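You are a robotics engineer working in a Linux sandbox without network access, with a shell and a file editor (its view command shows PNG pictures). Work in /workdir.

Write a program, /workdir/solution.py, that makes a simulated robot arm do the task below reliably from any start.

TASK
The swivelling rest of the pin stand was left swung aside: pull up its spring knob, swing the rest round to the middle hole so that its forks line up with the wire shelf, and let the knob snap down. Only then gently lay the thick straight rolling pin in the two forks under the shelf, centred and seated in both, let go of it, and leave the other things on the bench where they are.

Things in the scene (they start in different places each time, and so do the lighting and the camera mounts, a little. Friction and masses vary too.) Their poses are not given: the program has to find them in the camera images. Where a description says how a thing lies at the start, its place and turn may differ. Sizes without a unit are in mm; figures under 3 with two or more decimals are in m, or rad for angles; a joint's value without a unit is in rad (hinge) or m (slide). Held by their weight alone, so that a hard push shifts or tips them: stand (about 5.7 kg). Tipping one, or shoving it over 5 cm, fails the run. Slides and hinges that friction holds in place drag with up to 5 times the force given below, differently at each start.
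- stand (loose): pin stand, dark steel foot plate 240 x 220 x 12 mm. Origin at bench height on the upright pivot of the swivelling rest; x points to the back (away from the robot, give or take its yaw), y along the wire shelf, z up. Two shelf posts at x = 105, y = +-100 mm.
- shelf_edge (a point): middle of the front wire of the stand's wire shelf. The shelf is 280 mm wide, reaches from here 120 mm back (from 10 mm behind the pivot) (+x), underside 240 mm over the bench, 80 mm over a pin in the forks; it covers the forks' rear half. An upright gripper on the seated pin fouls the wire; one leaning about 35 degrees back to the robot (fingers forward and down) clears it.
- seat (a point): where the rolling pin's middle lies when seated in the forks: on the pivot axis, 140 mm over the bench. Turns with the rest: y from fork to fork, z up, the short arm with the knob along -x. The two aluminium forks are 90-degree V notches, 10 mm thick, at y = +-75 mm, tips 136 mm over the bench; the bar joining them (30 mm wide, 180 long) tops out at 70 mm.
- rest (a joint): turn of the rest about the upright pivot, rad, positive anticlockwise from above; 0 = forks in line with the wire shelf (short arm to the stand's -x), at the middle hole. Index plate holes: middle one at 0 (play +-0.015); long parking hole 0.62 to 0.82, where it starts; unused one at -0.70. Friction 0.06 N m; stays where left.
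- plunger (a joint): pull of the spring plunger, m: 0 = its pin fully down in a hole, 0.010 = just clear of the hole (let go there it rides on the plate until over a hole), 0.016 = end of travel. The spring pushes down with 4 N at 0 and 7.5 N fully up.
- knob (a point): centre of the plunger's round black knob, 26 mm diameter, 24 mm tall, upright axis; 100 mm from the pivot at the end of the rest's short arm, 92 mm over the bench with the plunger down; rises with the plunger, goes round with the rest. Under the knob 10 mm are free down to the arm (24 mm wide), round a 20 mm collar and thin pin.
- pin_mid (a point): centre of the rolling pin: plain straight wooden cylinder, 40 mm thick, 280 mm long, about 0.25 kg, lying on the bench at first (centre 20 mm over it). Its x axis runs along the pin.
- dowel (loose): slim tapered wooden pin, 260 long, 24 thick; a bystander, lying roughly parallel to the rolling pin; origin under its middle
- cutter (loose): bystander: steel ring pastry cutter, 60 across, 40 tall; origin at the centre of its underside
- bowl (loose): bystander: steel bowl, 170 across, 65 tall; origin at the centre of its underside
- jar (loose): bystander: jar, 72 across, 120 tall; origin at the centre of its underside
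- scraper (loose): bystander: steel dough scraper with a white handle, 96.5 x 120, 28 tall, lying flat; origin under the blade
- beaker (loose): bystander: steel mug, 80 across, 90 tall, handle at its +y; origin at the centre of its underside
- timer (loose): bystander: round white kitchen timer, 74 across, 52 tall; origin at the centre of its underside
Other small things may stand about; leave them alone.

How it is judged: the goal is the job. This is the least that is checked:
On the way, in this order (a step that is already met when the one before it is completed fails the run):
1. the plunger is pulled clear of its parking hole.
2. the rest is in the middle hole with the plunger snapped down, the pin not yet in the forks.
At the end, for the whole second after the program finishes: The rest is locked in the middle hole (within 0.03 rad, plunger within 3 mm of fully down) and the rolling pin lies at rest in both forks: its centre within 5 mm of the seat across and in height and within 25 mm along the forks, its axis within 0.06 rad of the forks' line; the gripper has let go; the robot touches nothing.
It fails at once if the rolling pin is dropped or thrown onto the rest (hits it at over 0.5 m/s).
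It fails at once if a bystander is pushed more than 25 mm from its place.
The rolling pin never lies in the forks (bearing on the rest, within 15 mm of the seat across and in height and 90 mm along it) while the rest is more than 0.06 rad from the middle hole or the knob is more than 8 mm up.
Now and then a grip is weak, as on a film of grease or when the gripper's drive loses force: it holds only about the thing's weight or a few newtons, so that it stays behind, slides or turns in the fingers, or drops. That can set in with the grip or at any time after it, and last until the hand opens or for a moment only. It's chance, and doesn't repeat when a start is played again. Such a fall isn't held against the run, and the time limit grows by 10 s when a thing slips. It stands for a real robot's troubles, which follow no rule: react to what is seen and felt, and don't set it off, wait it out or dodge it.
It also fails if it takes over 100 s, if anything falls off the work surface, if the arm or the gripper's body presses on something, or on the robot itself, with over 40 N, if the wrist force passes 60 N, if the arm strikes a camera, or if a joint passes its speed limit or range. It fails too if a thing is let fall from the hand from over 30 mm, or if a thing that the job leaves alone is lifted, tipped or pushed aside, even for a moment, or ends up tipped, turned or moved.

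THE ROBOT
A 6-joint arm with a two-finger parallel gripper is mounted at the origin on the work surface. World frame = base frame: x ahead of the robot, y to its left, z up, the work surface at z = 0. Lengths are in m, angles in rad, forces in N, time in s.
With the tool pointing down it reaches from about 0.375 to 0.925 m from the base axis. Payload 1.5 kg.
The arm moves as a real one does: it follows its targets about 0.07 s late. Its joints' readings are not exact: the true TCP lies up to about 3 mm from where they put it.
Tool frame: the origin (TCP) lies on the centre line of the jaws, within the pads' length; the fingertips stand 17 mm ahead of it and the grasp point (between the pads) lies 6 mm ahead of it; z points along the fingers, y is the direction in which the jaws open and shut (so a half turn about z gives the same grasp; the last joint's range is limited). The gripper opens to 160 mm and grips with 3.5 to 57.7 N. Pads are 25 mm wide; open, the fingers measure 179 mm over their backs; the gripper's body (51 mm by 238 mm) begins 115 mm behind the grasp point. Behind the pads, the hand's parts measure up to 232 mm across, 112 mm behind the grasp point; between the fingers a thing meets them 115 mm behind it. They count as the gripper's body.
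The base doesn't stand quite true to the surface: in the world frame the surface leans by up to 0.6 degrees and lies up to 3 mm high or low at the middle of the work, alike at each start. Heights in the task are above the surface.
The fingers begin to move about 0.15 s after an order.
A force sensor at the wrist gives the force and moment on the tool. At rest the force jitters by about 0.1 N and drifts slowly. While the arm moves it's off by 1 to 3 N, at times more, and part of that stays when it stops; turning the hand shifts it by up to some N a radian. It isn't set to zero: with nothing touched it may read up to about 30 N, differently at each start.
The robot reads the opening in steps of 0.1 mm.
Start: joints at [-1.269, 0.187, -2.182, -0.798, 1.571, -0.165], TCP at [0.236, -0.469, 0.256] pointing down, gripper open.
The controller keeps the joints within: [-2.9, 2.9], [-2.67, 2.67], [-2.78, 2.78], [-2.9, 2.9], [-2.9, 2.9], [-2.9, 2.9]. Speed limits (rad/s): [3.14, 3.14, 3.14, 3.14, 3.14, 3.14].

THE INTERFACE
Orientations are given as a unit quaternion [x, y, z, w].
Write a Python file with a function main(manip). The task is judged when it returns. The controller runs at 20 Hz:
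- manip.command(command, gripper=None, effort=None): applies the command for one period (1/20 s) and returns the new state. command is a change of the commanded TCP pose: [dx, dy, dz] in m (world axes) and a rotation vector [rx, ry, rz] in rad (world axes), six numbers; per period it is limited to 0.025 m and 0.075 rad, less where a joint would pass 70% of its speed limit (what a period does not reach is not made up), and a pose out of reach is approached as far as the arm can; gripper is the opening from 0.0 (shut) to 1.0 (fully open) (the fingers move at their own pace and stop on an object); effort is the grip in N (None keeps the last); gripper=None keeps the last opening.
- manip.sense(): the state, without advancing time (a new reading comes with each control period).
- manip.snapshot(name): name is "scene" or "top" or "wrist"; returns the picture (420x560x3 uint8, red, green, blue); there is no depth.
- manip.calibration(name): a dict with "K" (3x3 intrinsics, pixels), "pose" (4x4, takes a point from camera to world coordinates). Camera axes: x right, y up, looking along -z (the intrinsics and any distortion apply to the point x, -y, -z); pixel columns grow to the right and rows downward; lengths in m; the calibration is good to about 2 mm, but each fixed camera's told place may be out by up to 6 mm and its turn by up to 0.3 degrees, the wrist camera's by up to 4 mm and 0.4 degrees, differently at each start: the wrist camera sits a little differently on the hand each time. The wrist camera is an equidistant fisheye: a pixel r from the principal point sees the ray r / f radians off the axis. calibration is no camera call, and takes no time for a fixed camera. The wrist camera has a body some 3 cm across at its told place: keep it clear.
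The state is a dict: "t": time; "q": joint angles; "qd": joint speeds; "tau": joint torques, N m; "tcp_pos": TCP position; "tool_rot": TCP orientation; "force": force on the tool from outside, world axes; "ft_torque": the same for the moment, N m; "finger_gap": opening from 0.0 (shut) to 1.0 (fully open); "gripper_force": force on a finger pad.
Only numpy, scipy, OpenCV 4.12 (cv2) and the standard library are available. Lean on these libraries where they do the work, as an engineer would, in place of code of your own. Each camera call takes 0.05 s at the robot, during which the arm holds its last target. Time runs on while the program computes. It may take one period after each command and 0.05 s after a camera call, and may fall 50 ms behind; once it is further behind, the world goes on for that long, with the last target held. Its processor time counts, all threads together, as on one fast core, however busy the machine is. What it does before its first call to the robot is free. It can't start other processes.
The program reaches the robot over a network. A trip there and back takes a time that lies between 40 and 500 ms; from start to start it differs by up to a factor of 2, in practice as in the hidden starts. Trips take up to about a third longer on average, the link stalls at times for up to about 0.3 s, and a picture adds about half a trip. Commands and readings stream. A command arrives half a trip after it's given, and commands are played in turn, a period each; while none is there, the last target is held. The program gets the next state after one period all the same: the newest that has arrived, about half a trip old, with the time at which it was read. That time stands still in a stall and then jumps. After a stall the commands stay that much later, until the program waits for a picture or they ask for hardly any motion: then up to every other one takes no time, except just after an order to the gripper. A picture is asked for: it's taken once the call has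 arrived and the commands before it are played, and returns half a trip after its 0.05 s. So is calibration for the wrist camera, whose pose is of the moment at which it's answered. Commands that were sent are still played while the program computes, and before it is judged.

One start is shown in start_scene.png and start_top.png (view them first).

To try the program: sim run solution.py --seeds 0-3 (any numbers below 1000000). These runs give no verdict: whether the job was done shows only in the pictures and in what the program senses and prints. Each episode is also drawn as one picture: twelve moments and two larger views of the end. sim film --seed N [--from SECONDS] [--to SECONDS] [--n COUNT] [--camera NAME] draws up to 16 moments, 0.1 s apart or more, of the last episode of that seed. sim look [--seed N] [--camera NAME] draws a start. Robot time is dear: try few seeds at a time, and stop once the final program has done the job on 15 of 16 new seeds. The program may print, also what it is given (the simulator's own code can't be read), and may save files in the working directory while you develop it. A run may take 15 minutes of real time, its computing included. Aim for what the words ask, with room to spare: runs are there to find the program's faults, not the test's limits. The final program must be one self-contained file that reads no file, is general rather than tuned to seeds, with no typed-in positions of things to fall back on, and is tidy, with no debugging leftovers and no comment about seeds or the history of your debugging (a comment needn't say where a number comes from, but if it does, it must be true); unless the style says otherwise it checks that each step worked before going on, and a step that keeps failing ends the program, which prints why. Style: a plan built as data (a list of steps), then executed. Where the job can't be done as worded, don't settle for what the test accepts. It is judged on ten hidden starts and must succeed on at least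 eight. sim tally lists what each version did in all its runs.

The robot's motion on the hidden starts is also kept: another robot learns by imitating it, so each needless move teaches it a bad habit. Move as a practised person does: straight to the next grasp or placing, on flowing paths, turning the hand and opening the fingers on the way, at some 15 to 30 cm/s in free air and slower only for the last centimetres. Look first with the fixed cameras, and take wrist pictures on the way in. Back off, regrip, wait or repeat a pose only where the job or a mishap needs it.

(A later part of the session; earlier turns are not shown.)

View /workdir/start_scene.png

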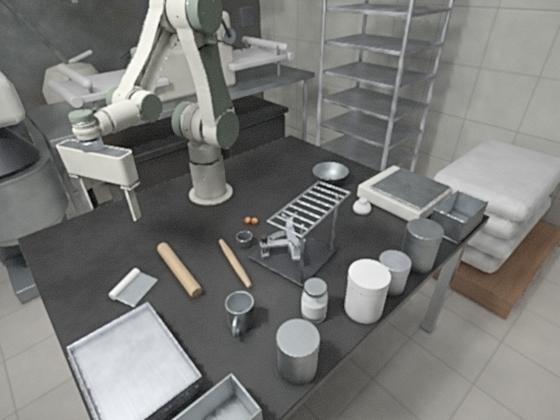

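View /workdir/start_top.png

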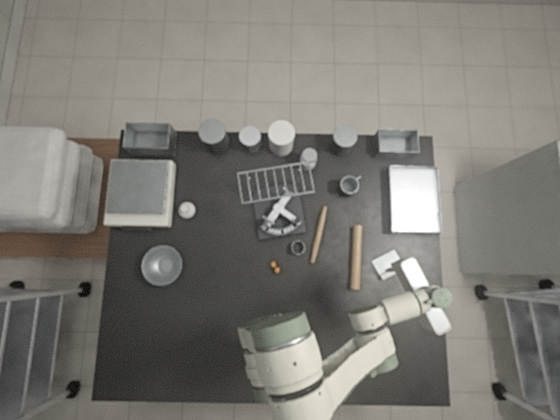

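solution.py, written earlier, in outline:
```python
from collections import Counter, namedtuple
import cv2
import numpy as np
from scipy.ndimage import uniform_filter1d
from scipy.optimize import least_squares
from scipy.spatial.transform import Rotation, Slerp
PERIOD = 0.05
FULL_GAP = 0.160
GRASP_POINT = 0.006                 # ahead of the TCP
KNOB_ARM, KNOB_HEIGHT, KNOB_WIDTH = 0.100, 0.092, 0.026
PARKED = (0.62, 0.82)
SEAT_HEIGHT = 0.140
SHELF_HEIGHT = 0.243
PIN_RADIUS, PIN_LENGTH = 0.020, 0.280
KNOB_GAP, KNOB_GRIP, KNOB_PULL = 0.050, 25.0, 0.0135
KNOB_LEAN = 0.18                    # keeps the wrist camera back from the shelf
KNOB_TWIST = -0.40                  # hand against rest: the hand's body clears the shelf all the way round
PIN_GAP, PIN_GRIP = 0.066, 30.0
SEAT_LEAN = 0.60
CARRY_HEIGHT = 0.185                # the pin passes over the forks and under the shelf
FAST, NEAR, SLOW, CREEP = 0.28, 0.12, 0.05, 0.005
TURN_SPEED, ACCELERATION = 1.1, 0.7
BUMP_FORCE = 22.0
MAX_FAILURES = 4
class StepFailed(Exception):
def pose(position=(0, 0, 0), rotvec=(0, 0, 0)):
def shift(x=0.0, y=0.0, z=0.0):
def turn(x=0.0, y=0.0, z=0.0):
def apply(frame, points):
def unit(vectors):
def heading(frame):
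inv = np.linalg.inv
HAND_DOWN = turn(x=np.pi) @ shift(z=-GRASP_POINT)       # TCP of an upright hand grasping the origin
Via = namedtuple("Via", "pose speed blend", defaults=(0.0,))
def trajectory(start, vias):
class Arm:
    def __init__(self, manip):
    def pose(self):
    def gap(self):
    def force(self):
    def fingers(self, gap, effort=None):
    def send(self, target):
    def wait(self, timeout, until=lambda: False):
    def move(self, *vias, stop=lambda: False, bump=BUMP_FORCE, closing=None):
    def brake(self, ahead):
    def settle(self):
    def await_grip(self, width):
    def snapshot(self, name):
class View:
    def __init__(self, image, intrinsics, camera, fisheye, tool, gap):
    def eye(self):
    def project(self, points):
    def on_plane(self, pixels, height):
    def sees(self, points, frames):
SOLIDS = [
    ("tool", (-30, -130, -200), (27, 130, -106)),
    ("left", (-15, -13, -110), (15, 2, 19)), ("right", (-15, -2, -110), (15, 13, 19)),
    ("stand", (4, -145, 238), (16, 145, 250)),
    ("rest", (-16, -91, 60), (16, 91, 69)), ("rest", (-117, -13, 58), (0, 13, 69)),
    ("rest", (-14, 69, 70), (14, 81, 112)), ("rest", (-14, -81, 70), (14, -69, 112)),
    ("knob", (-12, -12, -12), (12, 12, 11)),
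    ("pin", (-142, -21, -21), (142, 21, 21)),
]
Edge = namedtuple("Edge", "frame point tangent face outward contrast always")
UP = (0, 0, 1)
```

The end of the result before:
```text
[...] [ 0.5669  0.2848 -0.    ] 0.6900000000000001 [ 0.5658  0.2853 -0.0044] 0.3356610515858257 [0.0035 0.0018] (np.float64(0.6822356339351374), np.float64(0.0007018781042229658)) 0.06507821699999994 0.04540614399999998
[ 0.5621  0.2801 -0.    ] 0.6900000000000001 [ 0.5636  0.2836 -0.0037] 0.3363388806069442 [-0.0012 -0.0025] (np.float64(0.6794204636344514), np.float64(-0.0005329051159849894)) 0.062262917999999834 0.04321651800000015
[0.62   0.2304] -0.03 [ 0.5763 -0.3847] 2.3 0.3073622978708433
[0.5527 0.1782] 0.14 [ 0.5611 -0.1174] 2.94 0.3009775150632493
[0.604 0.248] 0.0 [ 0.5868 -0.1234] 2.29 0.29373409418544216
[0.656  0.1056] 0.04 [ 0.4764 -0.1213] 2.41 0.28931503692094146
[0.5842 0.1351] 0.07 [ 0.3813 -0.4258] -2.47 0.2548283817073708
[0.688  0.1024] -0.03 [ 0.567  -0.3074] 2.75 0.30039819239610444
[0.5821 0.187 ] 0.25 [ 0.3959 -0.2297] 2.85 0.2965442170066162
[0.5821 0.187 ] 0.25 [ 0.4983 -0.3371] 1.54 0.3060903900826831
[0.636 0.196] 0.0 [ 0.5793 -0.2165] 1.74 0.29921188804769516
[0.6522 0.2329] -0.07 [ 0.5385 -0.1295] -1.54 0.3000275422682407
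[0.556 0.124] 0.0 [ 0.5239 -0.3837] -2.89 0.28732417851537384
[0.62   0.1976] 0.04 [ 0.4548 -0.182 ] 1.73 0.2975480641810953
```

```bash
cd /workdir; cat solution.py rec.py > run.py; sim run run.py --seeds 0-1
```

```text
seed 0: ran (15.31 s, 0.17 s of it while the program computed)
  peaks (forces smoothed over 0.04 s; joint_speed as a share of its limit): {'wrist_N': 11.15, 'joint_speed': 0.24}
  printed:
    0.0 survey
    0.35 calibrate_wrist
    1.26 reach_knob
    4.13 see_knob
    4.7 grip_knob
    6.3 pull_knob
    pull [ 2.8686  0.3866 -5.4267]
    7.17 swing_rest
    8.98 align_rest
    align 0.008522664588194975 0.011954673711910141 [10.7848  2.3956 -5.7707]
    align 0.004625046415239728 0.012337504158569509 [10.6703  2.5925 -5.5658]
    10.32 snap_knob
    snap 0.00302316698447416 -0.0024475997878547996 [2.5408 3.0258 1.5326] 0.04993448362090523
    11.18 reach_pin
    13.27 see_pin
    Traceback (most recent call last):
      File "/workdir/run.py", line 724, in main
        try: _main(r)
             ~~~~~^^^
      File "/workdir/run.py", line 708, in main
        getattr(job, name)(*args)
        ~~~~~~~~~~~~~~~~~~^^^^^^^
      File "/workdir/run.py", line 655, in see_pin
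        raise StepFailed("the pin isn't under the hand")
    program.StepFailed: the pin isn't under the hand
    
    rec r96913
seed 1: ran (24.57 s, 0.27 s of it while the program computed)
  peaks (forces smoothed over 0.04 s; joint_speed as a share of its limit): {'wrist_N': 10.58, 'joint_speed': 0.47}
  printed:
    0.0 survey
    0.31 calibrate_wrist
    1.19 reach_knob
    4.35 see_knob
    4.86 grip_knob
    6.38 pull_knob
    pull [ 2.5347  2.3512 -6.5061]
    7.18 swing_rest
    8.79 align_rest
    align 0.008883685133493784 0.015327889759739761 [ 8.1787  1.2876 -6.5742]
    align 0.001553010399708465 0.01489810325546606 [ 7.8688  1.4329 -6.4971]
    9.99 snap_knob
    snap -0.0008478458571809975 0.0005926982583545704 [ 1.2446 -0.5808  0.905 ] 0.04993448362090523
    10.78 reach_pin
    13.62 see_pin
    pin [ 0.4632 -0.287   0.0171] [ 0.4647 -0.2875  0.02  ] 0.1099621031987433
    14.12 grip_pin
    15.77 carry_pin
    18.73 see_forks
    forks [[ 0.9999  0.0001 -0.0164  0.    ]
     [ 0.0001 -1.     -0.     -0.0005]
     [-0.0164 -0.     -0.9999  0.0096]] [ 0.0015 -0.0029 -0.0024] -0.013685244740768834 0.0020155246252062686
    19.23 seat_pin
    seat False [3.3371 1.2688 5.7171] -0.0022149978833264083
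    21.27 release_pin
    22.63 check_pin
    final [[ 1.     -0.0025 -0.0016  0.0001]
     [ 0.0025  1.     -0.     -0.0031]
     [ 0.0016 -0.      1.     -0.0026]]
    rec r89189
seed 0 drawn, picture: /workdir/pics/film_5_0.png
seed 1 drawn, picture: /workdir/pics/film_5_1.png
2 run
```

View /workdir/pics/film_5_1.png

```bash
cd /workdir; cat > show.py <<'E'
import sys,pickle,cv2,numpy as np
ims=[]
for k in sys.argv[1:]:
    log,shots,cal=pickle.load(open(f'd/{k}.pkl','rb'))
    for n,im,s,i in shots:
        im=im.copy();cv2.putText(im,f"{k} {s['t']:.1f}",(5,410),0,.6,(255,255,0),1);ims.append(im)
while len(ims)%4: ims.append(ims[0]*0)
cv2.imwrite('a.png',np.vstack([np.hstack(ims[i:i+4]) for i in range(0,len(ims),4)])[...,::-1])
E
cat > trace.py <<'E'
import sys,pickle,numpy as np
np.set_printoptions(suppress=True,linewidth=200)
log,shots,cal=pickle.load(open(f'd/{sys.argv[1]}.pkl','rb'));a,b=map(float,sys.argv[2:4]);st=int(sys.argv[4]) if len(sys.argv)>4 else 1
c=shots[0][2]['tcp_pos'].copy()
for k,(cmd,g,e,s) in enumerate(log):
    c=c+cmd[:3]
    if a<=s['t']<=b and k%st==0: print(f"{s['t']:.2f}",(c*1e3).round(1),((s['tcp_pos']-c)*1e3).round(1),(s['force']).round(1),g,round(s['finger_gap']*160,1),round(s['gripper_force'],1),abs(s['qd']).max().round(3))
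E
python3 show.py r96913 r89189; python3 trace.py r89189 5.3 11; python3 trace.py r89189 19.5 23
```

View /workdir/a.png

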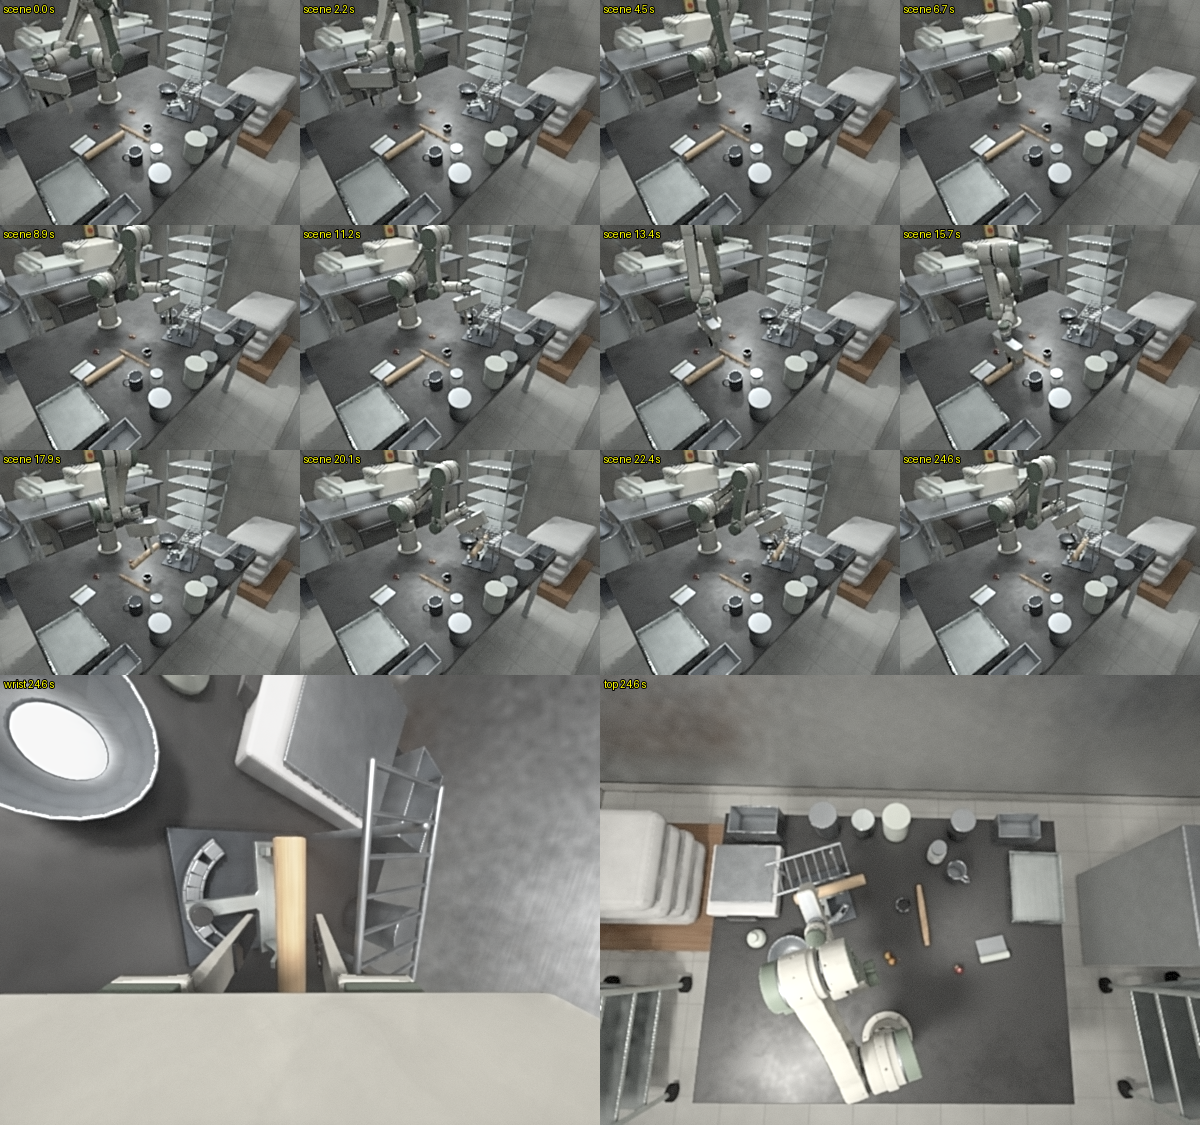

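```text
5.34 [501.9 197.9 125.9] [-0.9 -9.7 35.5] [ 1.4 -6.6 -4.2] 0.3125 50.0 0.0 0.084
5.38 [502.5 198.6 120.7] [ -1.  -10.3  39.8] [ 1.3 -6.6 -3.9] 0.3125 50.0 0.0 0.145
5.42 [503.  199.2 116.2] [ -0.8 -10.9  42.2] [ 1.6 -6.9 -3.8] 0.3125 50.0 0.0 0.241
5.48 [503.5 199.7 112.2] [ -0.6 -10.8  40.9] [ 1.8 -6.4 -3.7] 0.3125 50.0 0.0 0.361
5.54 [504.  200.2 108.3] [ -1.  -10.5  37.5] [ 2.6 -6.3 -4.1] 0.3125 50.0 0.0 0.399
5.58 [504.6 200.7 104.3] [ -1.7 -10.5  36. ] [ 1.8 -6.5 -5.6] 0.3125 50.0 0.0 0.373
5.63 [505.1 201.1 100.4] [ -1.7 -10.   34.3] [ 2.1 -5.8 -4.4] 0.3125 50.0 0.0 0.391
5.65 [505.7 201.5  96.5] [ -2.  -10.1  36.3] [ 2.4 -6.1 -5. ] 0.3125 50.0 0.0 0.393
5.73 [506.2 201.9  92.7] [-1.9 -9.5 30.4] [ 1.6 -5.9 -5.4] 0.3125 50.0 0.0 0.334
5.78 [506.7 202.3  89.8] [-1.8 -9.1 28.7] [ 2.1 -6.2 -5.6] 0.3125 50.0 0.0 0.296
5.84 [506.9 202.4  88.2] [-1.4 -8.7 25.8] [ 2.1 -6.5 -5. ] 0.0 50.0 0.0 0.267
5.89 [507.  202.5  87.6] [-0.8 -8.1 22.9] [ 1.6 -6.4 -5.1] 0.0 50.0 0.0 0.263
5.93 [507.  202.5  87.6] [-0.3 -7.6 20. ] [ 1.8 -6.4 -4.8] 0.0 50.0 0.0 0.264
5.98 [507.  202.5  87.6] [ 0.3 -7.1 16.3] [ 1.  -6.9 -4.9] 0.0 50.0 0.0 0.269
6.03 [507.  202.5  87.6] [ 0.8 -6.5 12.5] [ 1.8 -6.9 -4.3] 0.0 50.0 0.0 0.264
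6.08 [507.  202.5  87.6] [ 1.1 -6.2  9.4] [ 2.2 -6.8 -4.5] 0.0 50.0 0.0 0.239
6.11 [507.  202.5  87.6] [ 1.2 -5.9  7.1] [ 1.9 -5.8 -5.3] 0.0 50.0 0.0 0.192
6.17 [507.  202.5  87.6] [ 1.1 -5.8  4.4] [ 1.7 -6.7 -5.7] 0.0 50.0 0.0 0.092
6.22 [507.  202.5  87.6] [ 1.3 -5.5  3.7] [ 1.8 -6.2 -5.3] 0.0 49.7 0.0 0.03
6.26 [507.  202.5  87.6] [ 1.4 -5.5  3.9] [ 1.6 -6.3 -5.1] 0.0 46.7 0.0 0.019
6.31 [507.  202.5  87.6] [ 1.8 -5.3  4.4] [ 1.9 -6.4 -4.5] 0.0 38.9 0.0 0.007
6.38 [507.  202.5  87.6] [ 1.8 -5.4  4.7] [ 1.6 -7.8 -5.9] 0.0 25.5 26.2 0.019
6.43 [507.  202.5  87.9] [ 1.8 -5.4  4.4] [ 2.7 -5.9 -7. ] 0.0 25.5 25.0 0.003
6.48 [507.  202.5  88.9] [ 1.8 -5.4  3.3] [ 2.8 -6.  -7.9] 0.0 25.5 25.0 0.002
6.53 [507.  202.5  90.8] [ 1.8 -5.4  1.4] [ 2.7 -6.3 -7.6] 0.0 25.5 25.0 0.002
6.58 [507.  202.5  93.3] [ 1.8 -5.4 -1. ] [ 2.5 -6.  -7.6] 0.0 25.5 25.0 0.003
6.63 [507.  202.5  95.8] [ 1.8 -5.3 -3.5] [ 2.8 -6.  -7.9] 0.0 25.5 25.0 0.002
6.67 [507.  202.5  98.2] [ 1.8 -5.3 -5.9] [ 2.8 -6.1 -8. ] 0.0 25.5 25.0 0.001
6.73 [507.  202.5  99.9] [ 1.8 -5.3 -7.7] [ 3.2 -5.9 -8.8] 0.0 25.5 25.0 0.007
6.79 [507.  202.5 100.9] [ 1.8 -5.3 -8.3] [  4.   -5.5 -10.1] 0.0 25.5 25.0 0.06
6.83 [507.  202.5 101.1] [ 1.7 -5.3 -8. ] [  4.1  -5.2 -10.2] 0.0 25.5 25.0 0.094
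6.88 [507.  202.5 101.1] [ 1.7 -5.3 -6.1] [  4.5  -5.1 -10.7] 0.0 25.5 25.0 0.153
6.92 [507.  202.5 101.1] [ 1.8 -5.3 -4. ] [  4.   -5.  -10.8] 0.0 25.5 25.0 0.183
6.98 [507.  202.5 101.1] [ 1.8 -5.2 -0.6] [  4.3  -5.4 -11.3] 0.0 25.5 25.0 0.186
7.04 [507.  202.5 101.1] [ 1.8 -5.2  2.5] [  4.4  -5.2 -11.7] 0.0 25.5 25.0 0.156
7.08 [507.  202.5 101.1] [ 1.8 -5.2  4.2] [  3.8  -5.5 -11.4] 0.0 25.5 25.0 0.106
7.14 [507.  202.5 101.1] [ 1.8 -5.2  5.5] [  3.9  -5.4 -11.9] 0.0 25.5 25.0 0.03
7.18 [507.  202.5 101.1] [ 1.8 -5.2  5.5] [  4.1  -5.4 -12.4] 0.0 25.5 25.0 0.006
7.23 [506.9 202.6 101.1] [ 1.9 -5.3  5.3] [  4.9  -5.  -12.9] 0.0 25.5 25.0 0.004
7.29 [506.2 203.  101.1] [ 2.6 -5.8  5.3] [  4.8  -5.3 -12.3] 0.0 25.5 25.0 0.01
7.33 [504.8 203.9 101.1] [ 3.9 -6.6  5.1] [  5.   -4.8 -12.5] 0.0 25.5 25.0 0.011
7.38 [502.9 205.2 101.1] [ 5.8 -7.9  4.9] [  5.1  -4.7 -12.4] 0.0 25.5 25.0 0.005
7.40 [500.8 206.7 101.1] [ 7.8 -9.3  4.9] [  5.3  -4.8 -12.3] 0.0 25.5 25.0 0.004
7.47 [498.8 208.2 101.1] [  9.8 -10.8   4.8] [  5.5  -4.7 -12.2] 0.0 25.5 25.0 0.002
7.50 [496.9 209.7 101.1] [ 11.8 -12.4   4.7] [  5.4  -4.5 -12.2] 0.0 25.5 25.0 0.002
7.58 [495.  211.3 101.1] [ 13.6 -13.9   4.6] [  5.3  -4.7 -12.4] 0.0 25.5 25.0 0.117
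7.63 [493.1 212.9 101.1] [ 15.  -15.2   4.6] [  4.9  -4.7 -12.4] 0.0 25.5 25.0 0.309
7.68 [491.2 214.6 101.1] [ 15.5 -16.    4.7] [  4.9  -5.3 -12. ] 0.0 25.5 25.0 0.469
7.74 [489.4 216.4 101.2] [ 15.1 -16.2   4.7] [  5.1  -4.9 -11.4] 0.0 25.5 25.0 0.575
7.78 [487.7 218.1 101.2] [ 15.1 -16.7   4.6] [  5.3  -5.1 -11.9] 0.0 25.5 25.0 0.597
7.84 [485.9 220.  101.2] [ 14.4 -16.7   4.7] [  5.4  -4.  -12. ] 0.0 25.5 25.0 0.606
7.88 [484.3 221.8 101.2] [ 14.8 -17.5   4.7] [  5.9  -4.5 -12.5] 0.0 25.5 25.0 0.609
7.92 [482.7 223.7 101.2] [ 14.5 -17.8   4.7] [  5.8  -5.3 -11.9] 0.0 25.5 25.0 0.612
7.97 [481.1 225.7 101.2] [ 14.5 -18.4   4.7] [  6.5  -4.7 -12.1] 0.0 25.5 25.0 0.614
8.03 [479.6 227.6 101.2] [ 13.9 -18.4   4.7] [  5.9  -4.3 -12.1] 0.0 25.5 25.0 0.617
8.07 [478.1 229.7 101.2] [ 13.9 -19.    4.7] [  5.6  -4.3 -12.4] 0.0 25.5 25.0 0.619
8.11 [476.7 231.7 101.2] [ 13.9 -19.5   4.7] [  6.3  -5.  -12.2] 0.0 25.5 25.0 0.619
8.18 [475.3 233.8 101.3] [ 12.7 -18.9   4.7] [  6.6  -5.3 -12.5] 0.0 25.5 25.0 0.623
8.23 [474.  235.9 101.3] [ 12.4 -19.2   4.8] [  6.3  -5.  -12.8] 0.0 25.5 25.0 0.624
8.28 [472.7 238.1 101.3] [ 12.3 -19.7   4.8] [  6.2  -5.4 -12.2] 0.0 25.5 25.0 0.627
8.34 [471.5 240.2 101.3] [ 11.5 -19.3   4.8] [  6.8  -6.  -12.5] 0.0 25.5 25.0 0.627
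8.38 [470.3 242.5 101.3] [ 11.4 -19.9   4.8] [  6.6  -5.8 -11.7] 0.0 25.5 25.0 0.628
8.42 [469.2 244.7 101.3] [ 11.5 -20.8   4.8] [  7.   -5.7 -11.7] 0.0 25.5 25.0 0.629
8.48 [468.2 247.  101.3] [ 10.7 -20.3   4.7] [  7.3  -5.5 -12.8] 0.0 25.5 25.0 0.63
8.52 [467.2 249.3 101.3] [ 10.8 -21.2   4.6] [  6.4  -5.9 -12.2] 0.0 25.5 25.0 0.632
8.58 [466.2 251.6 101.3] [ 10.  -20.7   4.6] [  7.6  -5.4 -12.7] 0.0 25.5 25.0 0.636
8.62 [465.5 253.5 101.4] [  9.7 -20.8   4.6] [  9.   -5.1 -12.5] 0.0 25.5 25.0 0.636
8.69 [465.  254.8 101.4] [  8.5 -19.1   4.7] [  9.1  -5.6 -12.7] 0.0 25.5 25.0 0.633
8.73 [464.8 255.3 101.4] [  7.8 -17.8   4.8] [  9.6  -5.7 -12.7] 0.0 25.5 25.0 0.633
8.79 [464.8 255.4 101.4] [  6.6 -15.3   4.8] [  9.7  -5.7 -12.5] 0.0 25.5 25.0 0.633
8.84 [464.8 255.4 101.4] [  5.5 -13.1   4.8] [  9.6  -6.3 -12.1] 0.0 25.5 25.0 0.632
9.33 [464.7 255.6 101.4] [ 2.4 -5.1  5.1] [  9.9  -6.5 -12.4] 0.0 25.5 25.0 0.002
9.40 [464.6 255.9 101.4] [ 2.5 -5.4  5.1] [  9.8  -6.6 -12.5] 0.0 25.5 25.0 0.002
9.46 [464.5 256.1 101.4] [ 2.6 -5.7  5.1] [  9.8  -6.6 -12.6] 0.0 25.5 25.0 0.001
9.50 [464.5 256.2 101.4] [ 2.7 -5.8  5.1] [  9.8  -6.5 -12.4] 0.0 25.5 25.0 0.002
9.55 [464.5 256.2 101.4] [ 2.7 -5.8  5.1] [  9.9  -6.5 -12.4] 0.0 25.5 25.0 0.001
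10.04 [464.5 256.2 101.4] [ 2.4 -5.1  5. ] [  9.7  -6.4 -12.3] 0.3125 25.5 25.0 0.001
10.07 [464.5 256.2 101.4] [ 2.4 -5.1  5. ] [  9.6  -6.3 -12.3] 0.3125 25.5 25.0 0.003
10.14 [464.5 256.2 101.4] [ 2.4 -5.1  5. ] [  9.6  -6.4 -12.3] 0.3125 25.5 25.0 0.002
10.19 [464.5 256.2 101.4] [ 2.4 -5.1  5. ] [  9.6  -6.1 -12.4] 0.3125 25.5 25.0 0.001
10.24 [464.5 256.2 101.4] [ 2.4 -5.1  5. ] [  9.7  -6.2 -12.3] 0.3125 25.5 25.0 0.001
10.29 [464.5 256.2 101.4] [ 2.4 -5.1  5. ] [  9.8  -6.3 -12.4] 0.3125 25.5 25.0 0.002
10.32 [464.5 256.2 101.4] [ 2.4 -5.1  5. ] [  9.6  -6.2 -12.3] 0.3125 25.5 25.0 0.002
10.82 [464.5 256.2 101.7] [ 1.8 -5.3  4.6] [ 2.9 -8.3 -4.9] 0.41250000000000003 49.9 0.0 0.004
10.88 [464.5 256.2 102.8] [ 1.7 -5.3  3.3] [ 2.9 -8.3 -4.9] 0.41250000000000003 50.0 0.0 0.004
10.91 [464.5 256.2 105.4] [ 1.7 -5.3  0.7] [ 3.1 -8.3 -4.9] 0.41250000000000003 50.0 0.0 0.002
10.97 [464.5 256.2 109.8] [ 1.7 -5.4 -3.7] [ 3.1 -8.4 -4.6] 0.41250000000000003 50.0 0.0 0.002
19.52 [531.1 277.2 174.8] [-10.   -9.2  11.1] [-3.5 -6.4 -8.5] 0.0 39.6 30.0 0.002
19.57 [536.2 278.7 172. ] [-15.  -10.8  13.9] [-3.4 -6.3 -8.4] 0.0 39.6 30.0 0.002
19.63 [541.2 280.3 169.1] [-19.8 -12.2  16.8] [-4.  -6.4 -8.5] 0.0 39.6 30.0 0.023
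19.68 [545.8 281.7 166. ] [-23.7 -13.4  19.9] [-4.6 -6.5 -7.9] 0.0 39.6 30.0 0.067
19.73 [549.5 282.9 163.1] [-25.8 -14.3  22.2] [-4.7 -6.7 -7.6] 0.0 39.6 30.0 0.144
19.77 [552.1 283.7 160.6] [-26.  -14.7  23.3] [-3.7 -7.3 -8.1] 0.0 39.6 30.0 0.229
19.83 [553.8 284.2 158.4] [-23.5 -14.1  22.9] [-3.9 -6.7 -8.1] 0.0 39.6 30.0 0.291
19.87 [555.  284.6 156.3] [-21.7 -13.4  23.3] [-4.  -6.6 -8.1] 0.0 39.6 30.0 0.347
19.91 [555.9 284.9 154. ] [-18.4 -12.2  23.3] [-3.5 -5.8 -8.2] 0.0 39.6 30.0 0.364
19.99 [556.5 285.  151.6] [-11.   -9.9  21. ] [-3.8 -6.3 -8.4] 0.0 39.6 30.0 0.305
20.03 [556.7 285.1 149.1] [-7.7 -8.9 21.2] [-3.6 -6.  -8. ] 0.0 39.6 30.0 0.3
20.08 [556.7 285.1 146.6] [-4.3 -7.6 20.7] [-3.4 -5.4 -8.5] 0.0 39.6 30.0 0.229
20.12 [556.7 285.1 144.1] [-2.3 -6.9 20.9] [-3.2 -5.4 -8.5] 0.0 39.6 30.0 0.169
20.19 [556.8 285.1 141.7] [-0.5 -6.1 20.2] [-3.6 -5.5 -7.8] 0.0 39.6 30.0 0.123
20.23 [556.8 285.1 139.9] [ 0.2 -5.9 19.9] [-3.2 -5.3 -8.3] 0.0 39.6 30.0 0.129
20.28 [556.8 285.1 138.9] [ 0.8 -5.8 18.4] [-3.6 -5.8 -8.6] 0.0 39.6 30.0 0.14
20.33 [556.8 285.1 138.7] [ 1.3 -5.6 16.5] [-3.3 -6.1 -8.3] 0.0 39.6 30.0 0.149
20.39 [556.8 285.1 138.6] [ 1.5 -5.5 13.9] [-3.3 -6.1 -8. ] 0.0 39.6 30.0 0.158
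20.44 [556.8 285.1 138.5] [ 1.5 -5.5 11.5] [-3.  -5.6 -8.7] 0.0 39.6 30.0 0.161
20.48 [556.8 285.1 138.2] [ 1.5 -5.5  9.6] [-3.4 -6.1 -8.8] 0.0 39.6 30.0 0.158
20.53 [556.8 285.1 138. ] [ 1.4 -5.5  7.3] [-3.4 -5.8 -8.3] 0.0 39.6 30.0 0.136
20.58 [556.8 285.1 137.7] [ 1.6 -5.5  6. ] [-2.7 -6.1 -7.1] 0.0 39.6 30.0 0.095
20.63 [556.8 285.1 137.5] [ 1.9 -5.4  5.9] [-2.4 -5.9 -6.6] 0.0 39.6 30.0 0.037
20.68 [556.8 285.1 137.2] [ 2.  -5.4  6.1] [-2.4 -5.9 -6.9] 0.0 39.6 30.0 0.008
20.73 [556.8 285.1 137. ] [ 1.9 -5.4  6.5] [-2.8 -6.1 -6.6] 0.0 39.6 30.0 0.008
20.78 [556.8 285.1 136.7] [ 2.  -5.3  6.7] [-2.4 -6.2 -7. ] 0.0 39.6 30.0 0.003
20.81 [556.8 285.1 136.5] [ 1.9 -5.3  6.9] [-2.6 -6.1 -7. ] 0.0 39.6 30.0 0.011
20.88 [556.8 285.1 136.2] [ 1.9 -5.3  7.2] [-2.6 -6.2 -7. ] 0.0 39.6 30.0 0.015
20.93 [556.8 285.1 136. ] [ 2.  -5.3  7.3] [-2.3 -6.1 -6.5] 0.0 39.6 30.0 0.014
20.98 [556.8 285.1 135.7] [ 2.1 -5.2  7.4] [-2.  -5.9 -6.2] 0.0 39.6 30.0 0.017
21.02 [556.8 285.1 135.5] [ 2.1 -5.2  7.5] [-1.9 -5.7 -5.7] 0.0 39.6 30.0 0.018
21.08 [556.8 285.1 135.2] [ 2.3 -5.1  7.6] [-1.6 -5.6 -5.1] 0.0 39.6 30.0 0.018
21.12 [556.8 285.1 135. ] [ 2.3 -5.1  7.8] [-1.3 -5.5 -4.7] 0.0 39.6 30.0 0.017
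21.18 [556.8 285.1 134.7] [ 2.4 -5.   7.9] [-0.8 -5.1 -4.1] 0.0 39.6 30.0 0.017
21.24 [556.8 285.1 134.6] [ 2.5 -5.   7.9] [-0.2 -5.2 -3. ] 0.0 39.6 30.0 0.014
21.27 [556.8 285.1 134.5] [ 2.6 -5.   7.9] [-0.  -4.8 -2.6] 0.0 39.6 30.0 0.017
21.33 [556.8 285.1 134.5] [ 2.7 -4.9  7.8] [ 0.5 -4.6 -1.7] 0.375 39.6 30.0 0.016
21.39 [556.8 285.1 134.5] [ 2.8 -4.9  7.6] [ 0.9 -4.5 -0.8] 0.375 39.6 30.0 0.017
21.43 [556.8 285.1 134.5] [ 2.8 -4.9  7.5] [ 1.2 -4.3 -0.2] 0.375 39.6 30.0 0.018
21.48 [556.8 285.1 134.5] [ 2.9 -4.9  7.5] [ 1.5 -4.2 -0.1] 0.375 39.6 30.0 0.017
21.53 [556.8 285.1 134.5] [ 3.  -4.8  7.4] [ 1.3 -4.3  0.4] 0.375 39.6 30.0 0.013
21.58 [556.8 285.1 134.5] [ 3.1 -4.8  7.3] [ 1.7 -4.2  0.3] 0.375 39.6 30.0 0.009
21.64 [556.8 285.1 134.5] [ 3.1 -4.8  7.3] [ 1.8 -4.1  0.6] 0.375 39.6 30.0 0.002
21.68 [556.8 285.1 134.5] [ 3.1 -4.8  7.3] [ 1.7 -4.2  0.3] 0.375 39.6 30.0 0.001
21.73 [556.8 285.1 134.5] [ 2.9 -5.   6.8] [ 1.1 -5.  -1.9] 0.375 41.0 2.4 0.092
21.78 [556.8 285.1 134.5] [ 1.5 -5.5  4.2] [-4.2 -6.4 -7.3] 0.375 47.8 0.0 0.065
21.83 [556.6 285.  134.7] [ 1.4 -5.5  3.3] [-3.1 -5.8 -6.5] 0.375 55.4 0.0 0.013
21.88 [556.  284.9 135.7] [ 2.1 -5.3  2.5] [-3.5 -6.2 -5.7] 0.375 58.1 0.0 0.008
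21.93 [554.6 284.4 137.9] [ 3.4 -4.8  0. ] [-3.6 -5.8 -6.6] 0.375 59.4 0.0 0.007
21.99 [552.2 283.7 141.4] [ 5.8 -4.2 -3.4] [-3.5 -6.  -6. ] 0.375 59.9 0.0 0.004
22.03 [549.3 282.8 145.9] [ 8.7 -3.3 -7.9] [-3.5 -5.8 -6.4] 0.375 60.0 0.0 0.005
22.08 [546.1 281.8 150.8] [ 11.8  -2.3 -12.8] [-3.6 -5.8 -6.5] 0.375 60.0 0.0 0.005
22.13 [542.9 280.8 155.7] [ 15.1  -1.3 -17.7] [-3.2 -5.7 -6.2] 0.375 60.0 0.0 0.003
22.15 [539.6 279.8 160.7] [ 18.3  -0.3 -22.7] [-3.3 -5.9 -6.1] 0.375 60.0 0.0 0.013
22.24 [536.4 278.8 165.6] [ 20.1   0.2 -27.1] [-2.7 -5.7 -7.4] 0.375 60.0 0.0 0.112
22.28 [533.1 277.8 170.6] [ 22.    0.7 -30.1] [-2.6 -5.8 -7. ] 0.375 60.0 0.0 0.179
22.32 [529.9 276.8 175.5] [ 23.3   1.1 -32. ] [-2.8 -5.9 -7.7] 0.375 60.0 0.0 0.241
22.38 [526.9 275.9 180.1] [ 23.    1.1 -30.5] [-3.4 -6.2 -6.8] 0.375 60.0 0.0 0.307
22.43 [524.4 275.1 183.9] [ 22.3   1.  -28.3] [-3.1 -6.2 -6.2] 0.375 60.0 0.0 0.324
22.48 [522.7 274.6 186.5] [ 20.8   0.6 -25. ] [-3.4 -6.5 -6.1] 0.375 60.0 0.0 0.318
22.53 [521.9 274.3 187.7] [ 18.5   0.  -20.4] [-3.5 -6.  -6.3] 0.375 60.0 0.0 0.311
22.59 [521.7 274.3 188.1] [ 15.2  -1.  -14.5] [-2.8 -5.4 -5.7] 0.375 60.0 0.0 0.307
22.63 [521.7 274.3 188.1] [ 12.5  -1.8 -10.5] [-3.7 -6.5 -6.1] 0.375 60.0 0.0 0.306
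22.67 [521.7 274.3 188.1] [10.3 -2.5 -7.2] [-3.4 -6.6 -6.2] 0.375 60.0 0.0 0.309
```

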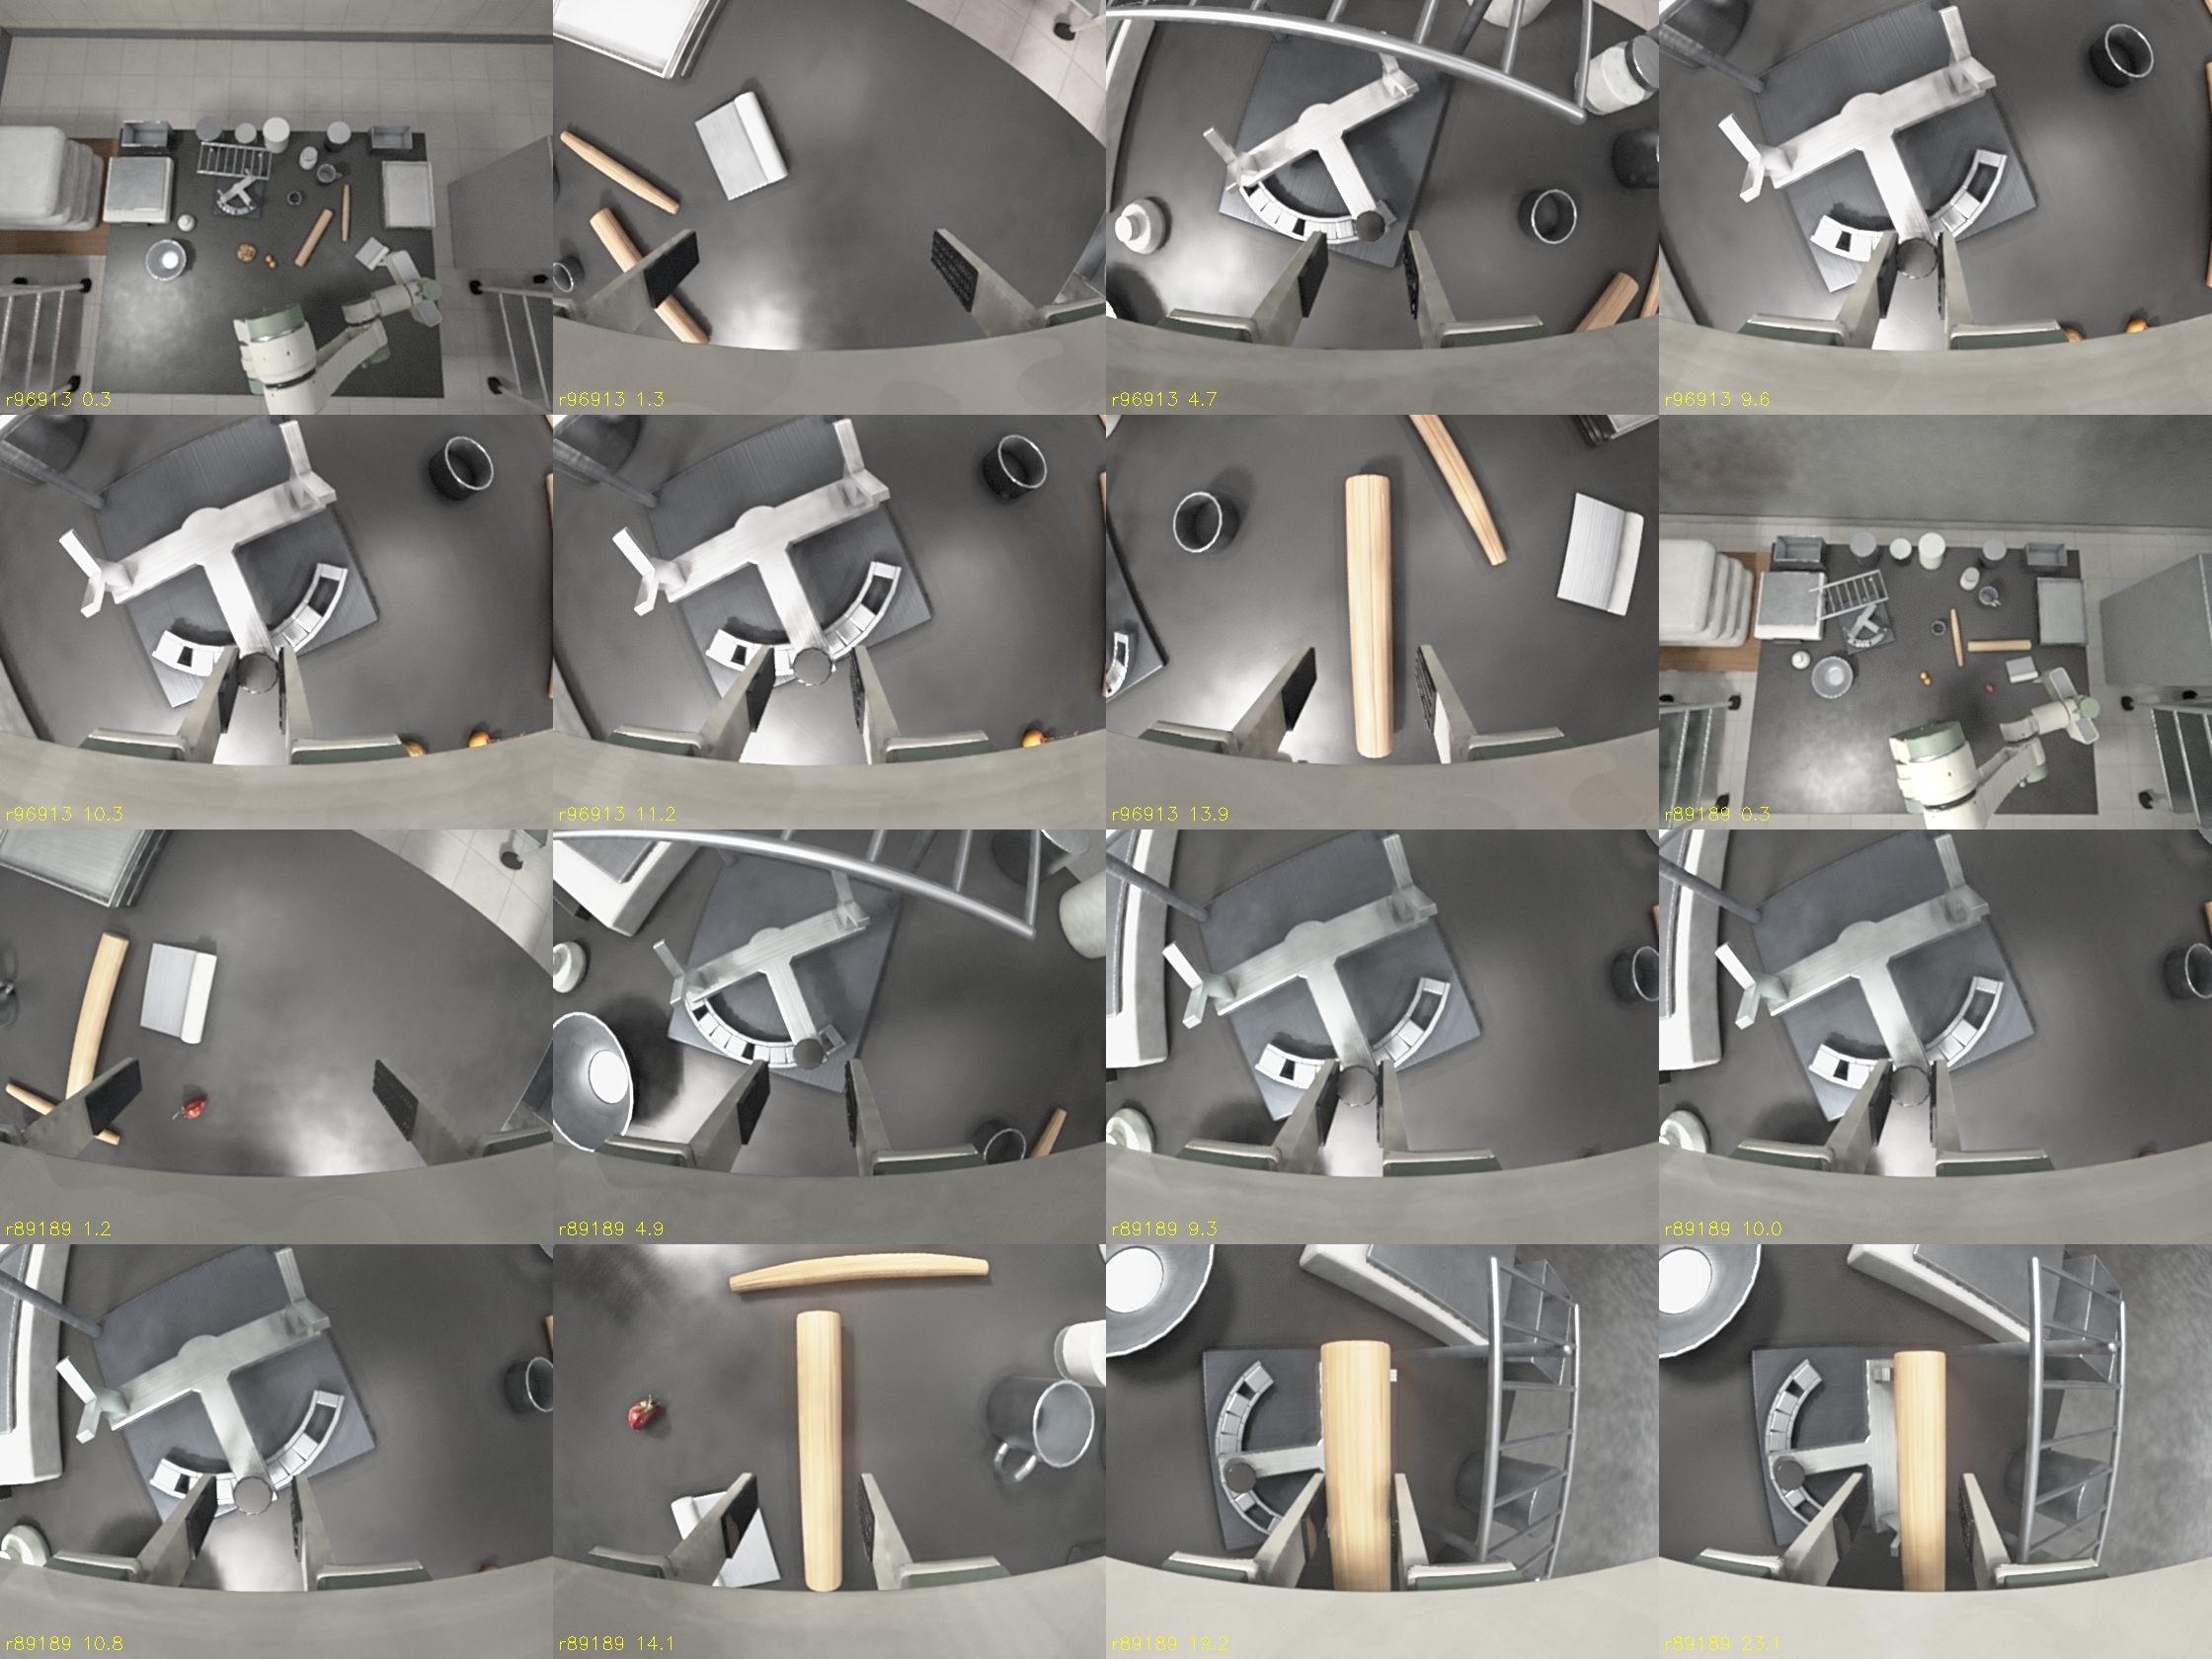

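```bash
cd /workdir; cat > lib.py <<'E'
import solution as S
from solution import *;import pickle,time,sys,glob
np.set_printoptions(suppress=True,precision=4,linewidth=200)
def T(s): return pose(s['tcp_pos'],Rotation.from_quat(s['tool_rot']).as_rotvec())
def V(im,c,s,f): return View(im,c['K'],c['pose'],f,T(s),s['finger_gap']*.16)
def load(k):
    log,shots,cal=pickle.load(open(f'd/{k}.pkl','rb'));c,s=cal['wrist'];mount=inv(T(s))@c['pose'];out=[];E=None
    for n,im,s,i in shots:
        if n!='wrist': out.append(V(im,cal[n][0],s,False));continue
        v=V(im,dict(K=c['K'],pose=T(s)@mount),s,True)
        if E is None: E=wrist_mount_error(v)
        v.camera=v.camera@E;out.append(v)
    return out,E
E
python3 - <<'E'
from lib import *
for k,i,r in(('r96913',6,200),('r89189',6,200),('r89189',7,200),('r89189',8,135)):
    v=load(k)[0][i];im=v.image[r-3:r+3].mean(0).round().astype(int);t=im[:,0]-im[:,2];c=np.nonzero(t[200:340]>25)[0]+200;sl=slice(c[0]-5,c[-1]+6)
    print(k,i);print('R',im[sl,0].tolist());print('t',t[sl].tolist())
E
```

```text
r96913 6
R [124, 120, 117, 116, 126, 177, 233, 248, 247, 245, 245, 245, 247, 248, 248, 248, 248, 247, 246, 245, 246, 246, 246, 245, 245, 250, 249, 234, 229, 247, 254, 251, 247, 243, 241, 244, 242, 236, 236, 243, 246, 232, 209, 191, 184, 170, 154, 133, 96, 67, 61, 60, 64]
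t [4, 5, 8, 14, 22, 32, 40, 46, 48, 48, 45, 41, 38, 34, 32, 31, 31, 33, 34, 37, 38, 40, 41, 43, 44, 47, 49, 51, 50, 47, 43, 41, 43, 45, 49, 52, 54, 56, 58, 59, 61, 62, 62, 61, 58, 52, 45, 35, 25, 16, 9, 6, 4]
r89189 6
R [103, 102, 102, 100, 100, 119, 173, 221, 237, 240, 239, 240, 238, 236, 238, 241, 245, 248, 246, 242, 242, 244, 244, 243, 243, 243, 243, 243, 244, 245, 244, 237, 226, 233, 244, 243, 238, 230, 220, 217, 219, 226, 225, 214, 203, 198, 188, 175, 157, 123, 99, 96, 95, 99, 99, 100]
t [9, 9, 11, 14, 20, 29, 38, 47, 55, 59, 60, 62, 62, 61, 59, 57, 54, 52, 52, 52, 53, 53, 52, 52, 51, 52, 52, 51, 52, 53, 54, 57, 58, 60, 60, 61, 62, 63, 65, 65, 66, 67, 66, 64, 63, 59, 54, 48, 40, 33, 26, 21, 17, 17, 15, 16]
r89189 7
R [173, 210, 230, 234, 228, 206, 194, 201, 213, 218, 223, 229, 230, 229, 229, 231, 230, 229, 231, 234, 238, 239, 239, 238, 237, 238, 241, 246, 246, 244, 242, 240, 240, 242, 244, 244, 243, 242, 241, 240, 242, 243, 244, 245, 246, 245, 244, 245, 245, 246, 246, 246, 247, 246, 244, 240, 238, 240, 242, 244, 245, 246, 244, 236, 236, 239, 239, 234, 228, 218, 219, 215, 190, 136, 110, 111, 112, 110, 104]
t [-1, 1, 3, 8, 17, 27, 40, 51, 59, 63, 65, 67, 67, 68, 68, 69, 69, 69, 68, 66, 66, 64, 63, 62, 60, 58, 56, 54, 53, 53, 54, 54, 54, 53, 53, 53, 53, 54, 54, 54, 53, 51, 48, 46, 45, 43, 41, 41, 39, 38, 37, 38, 40, 43, 46, 49, 51, 52, 52, 52, 52, 53, 56, 58, 60, 63, 64, 64, 64, 64, 60, 53, 44, 33, 23, 17, 13, 12, 13]
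r89189 8
R [192, 213, 174, 117, 100, 105, 123, 158, 178, 191, 208, 218, 220, 224, 235, 235, 234, 234, 237, 237, 238, 242, 243, 241, 240, 242, 247, 249, 245, 241, 240, 244, 247, 246, 245, 244, 245, 245, 246, 247, 247, 246, 246, 247, 247, 247, 244, 244, 244, 246, 244, 242, 237, 234, 235, 233, 230, 224, 200, 147, 114, 107, 109, 108, 107, 106, 106]
t [5, 7, 11, 17, 22, 27, 33, 40, 47, 54, 60, 63, 65, 66, 66, 65, 65, 64, 64, 62, 60, 59, 57, 55, 53, 51, 49, 47, 47, 48, 47, 46, 44, 42, 41, 39, 38, 36, 34, 33, 33, 33, 33, 34, 35, 38, 39, 43, 45, 48, 51, 55, 59, 61, 63, 64, 62, 57, 50, 41, 33, 27, 24, 22, 20, 20, 20]
```

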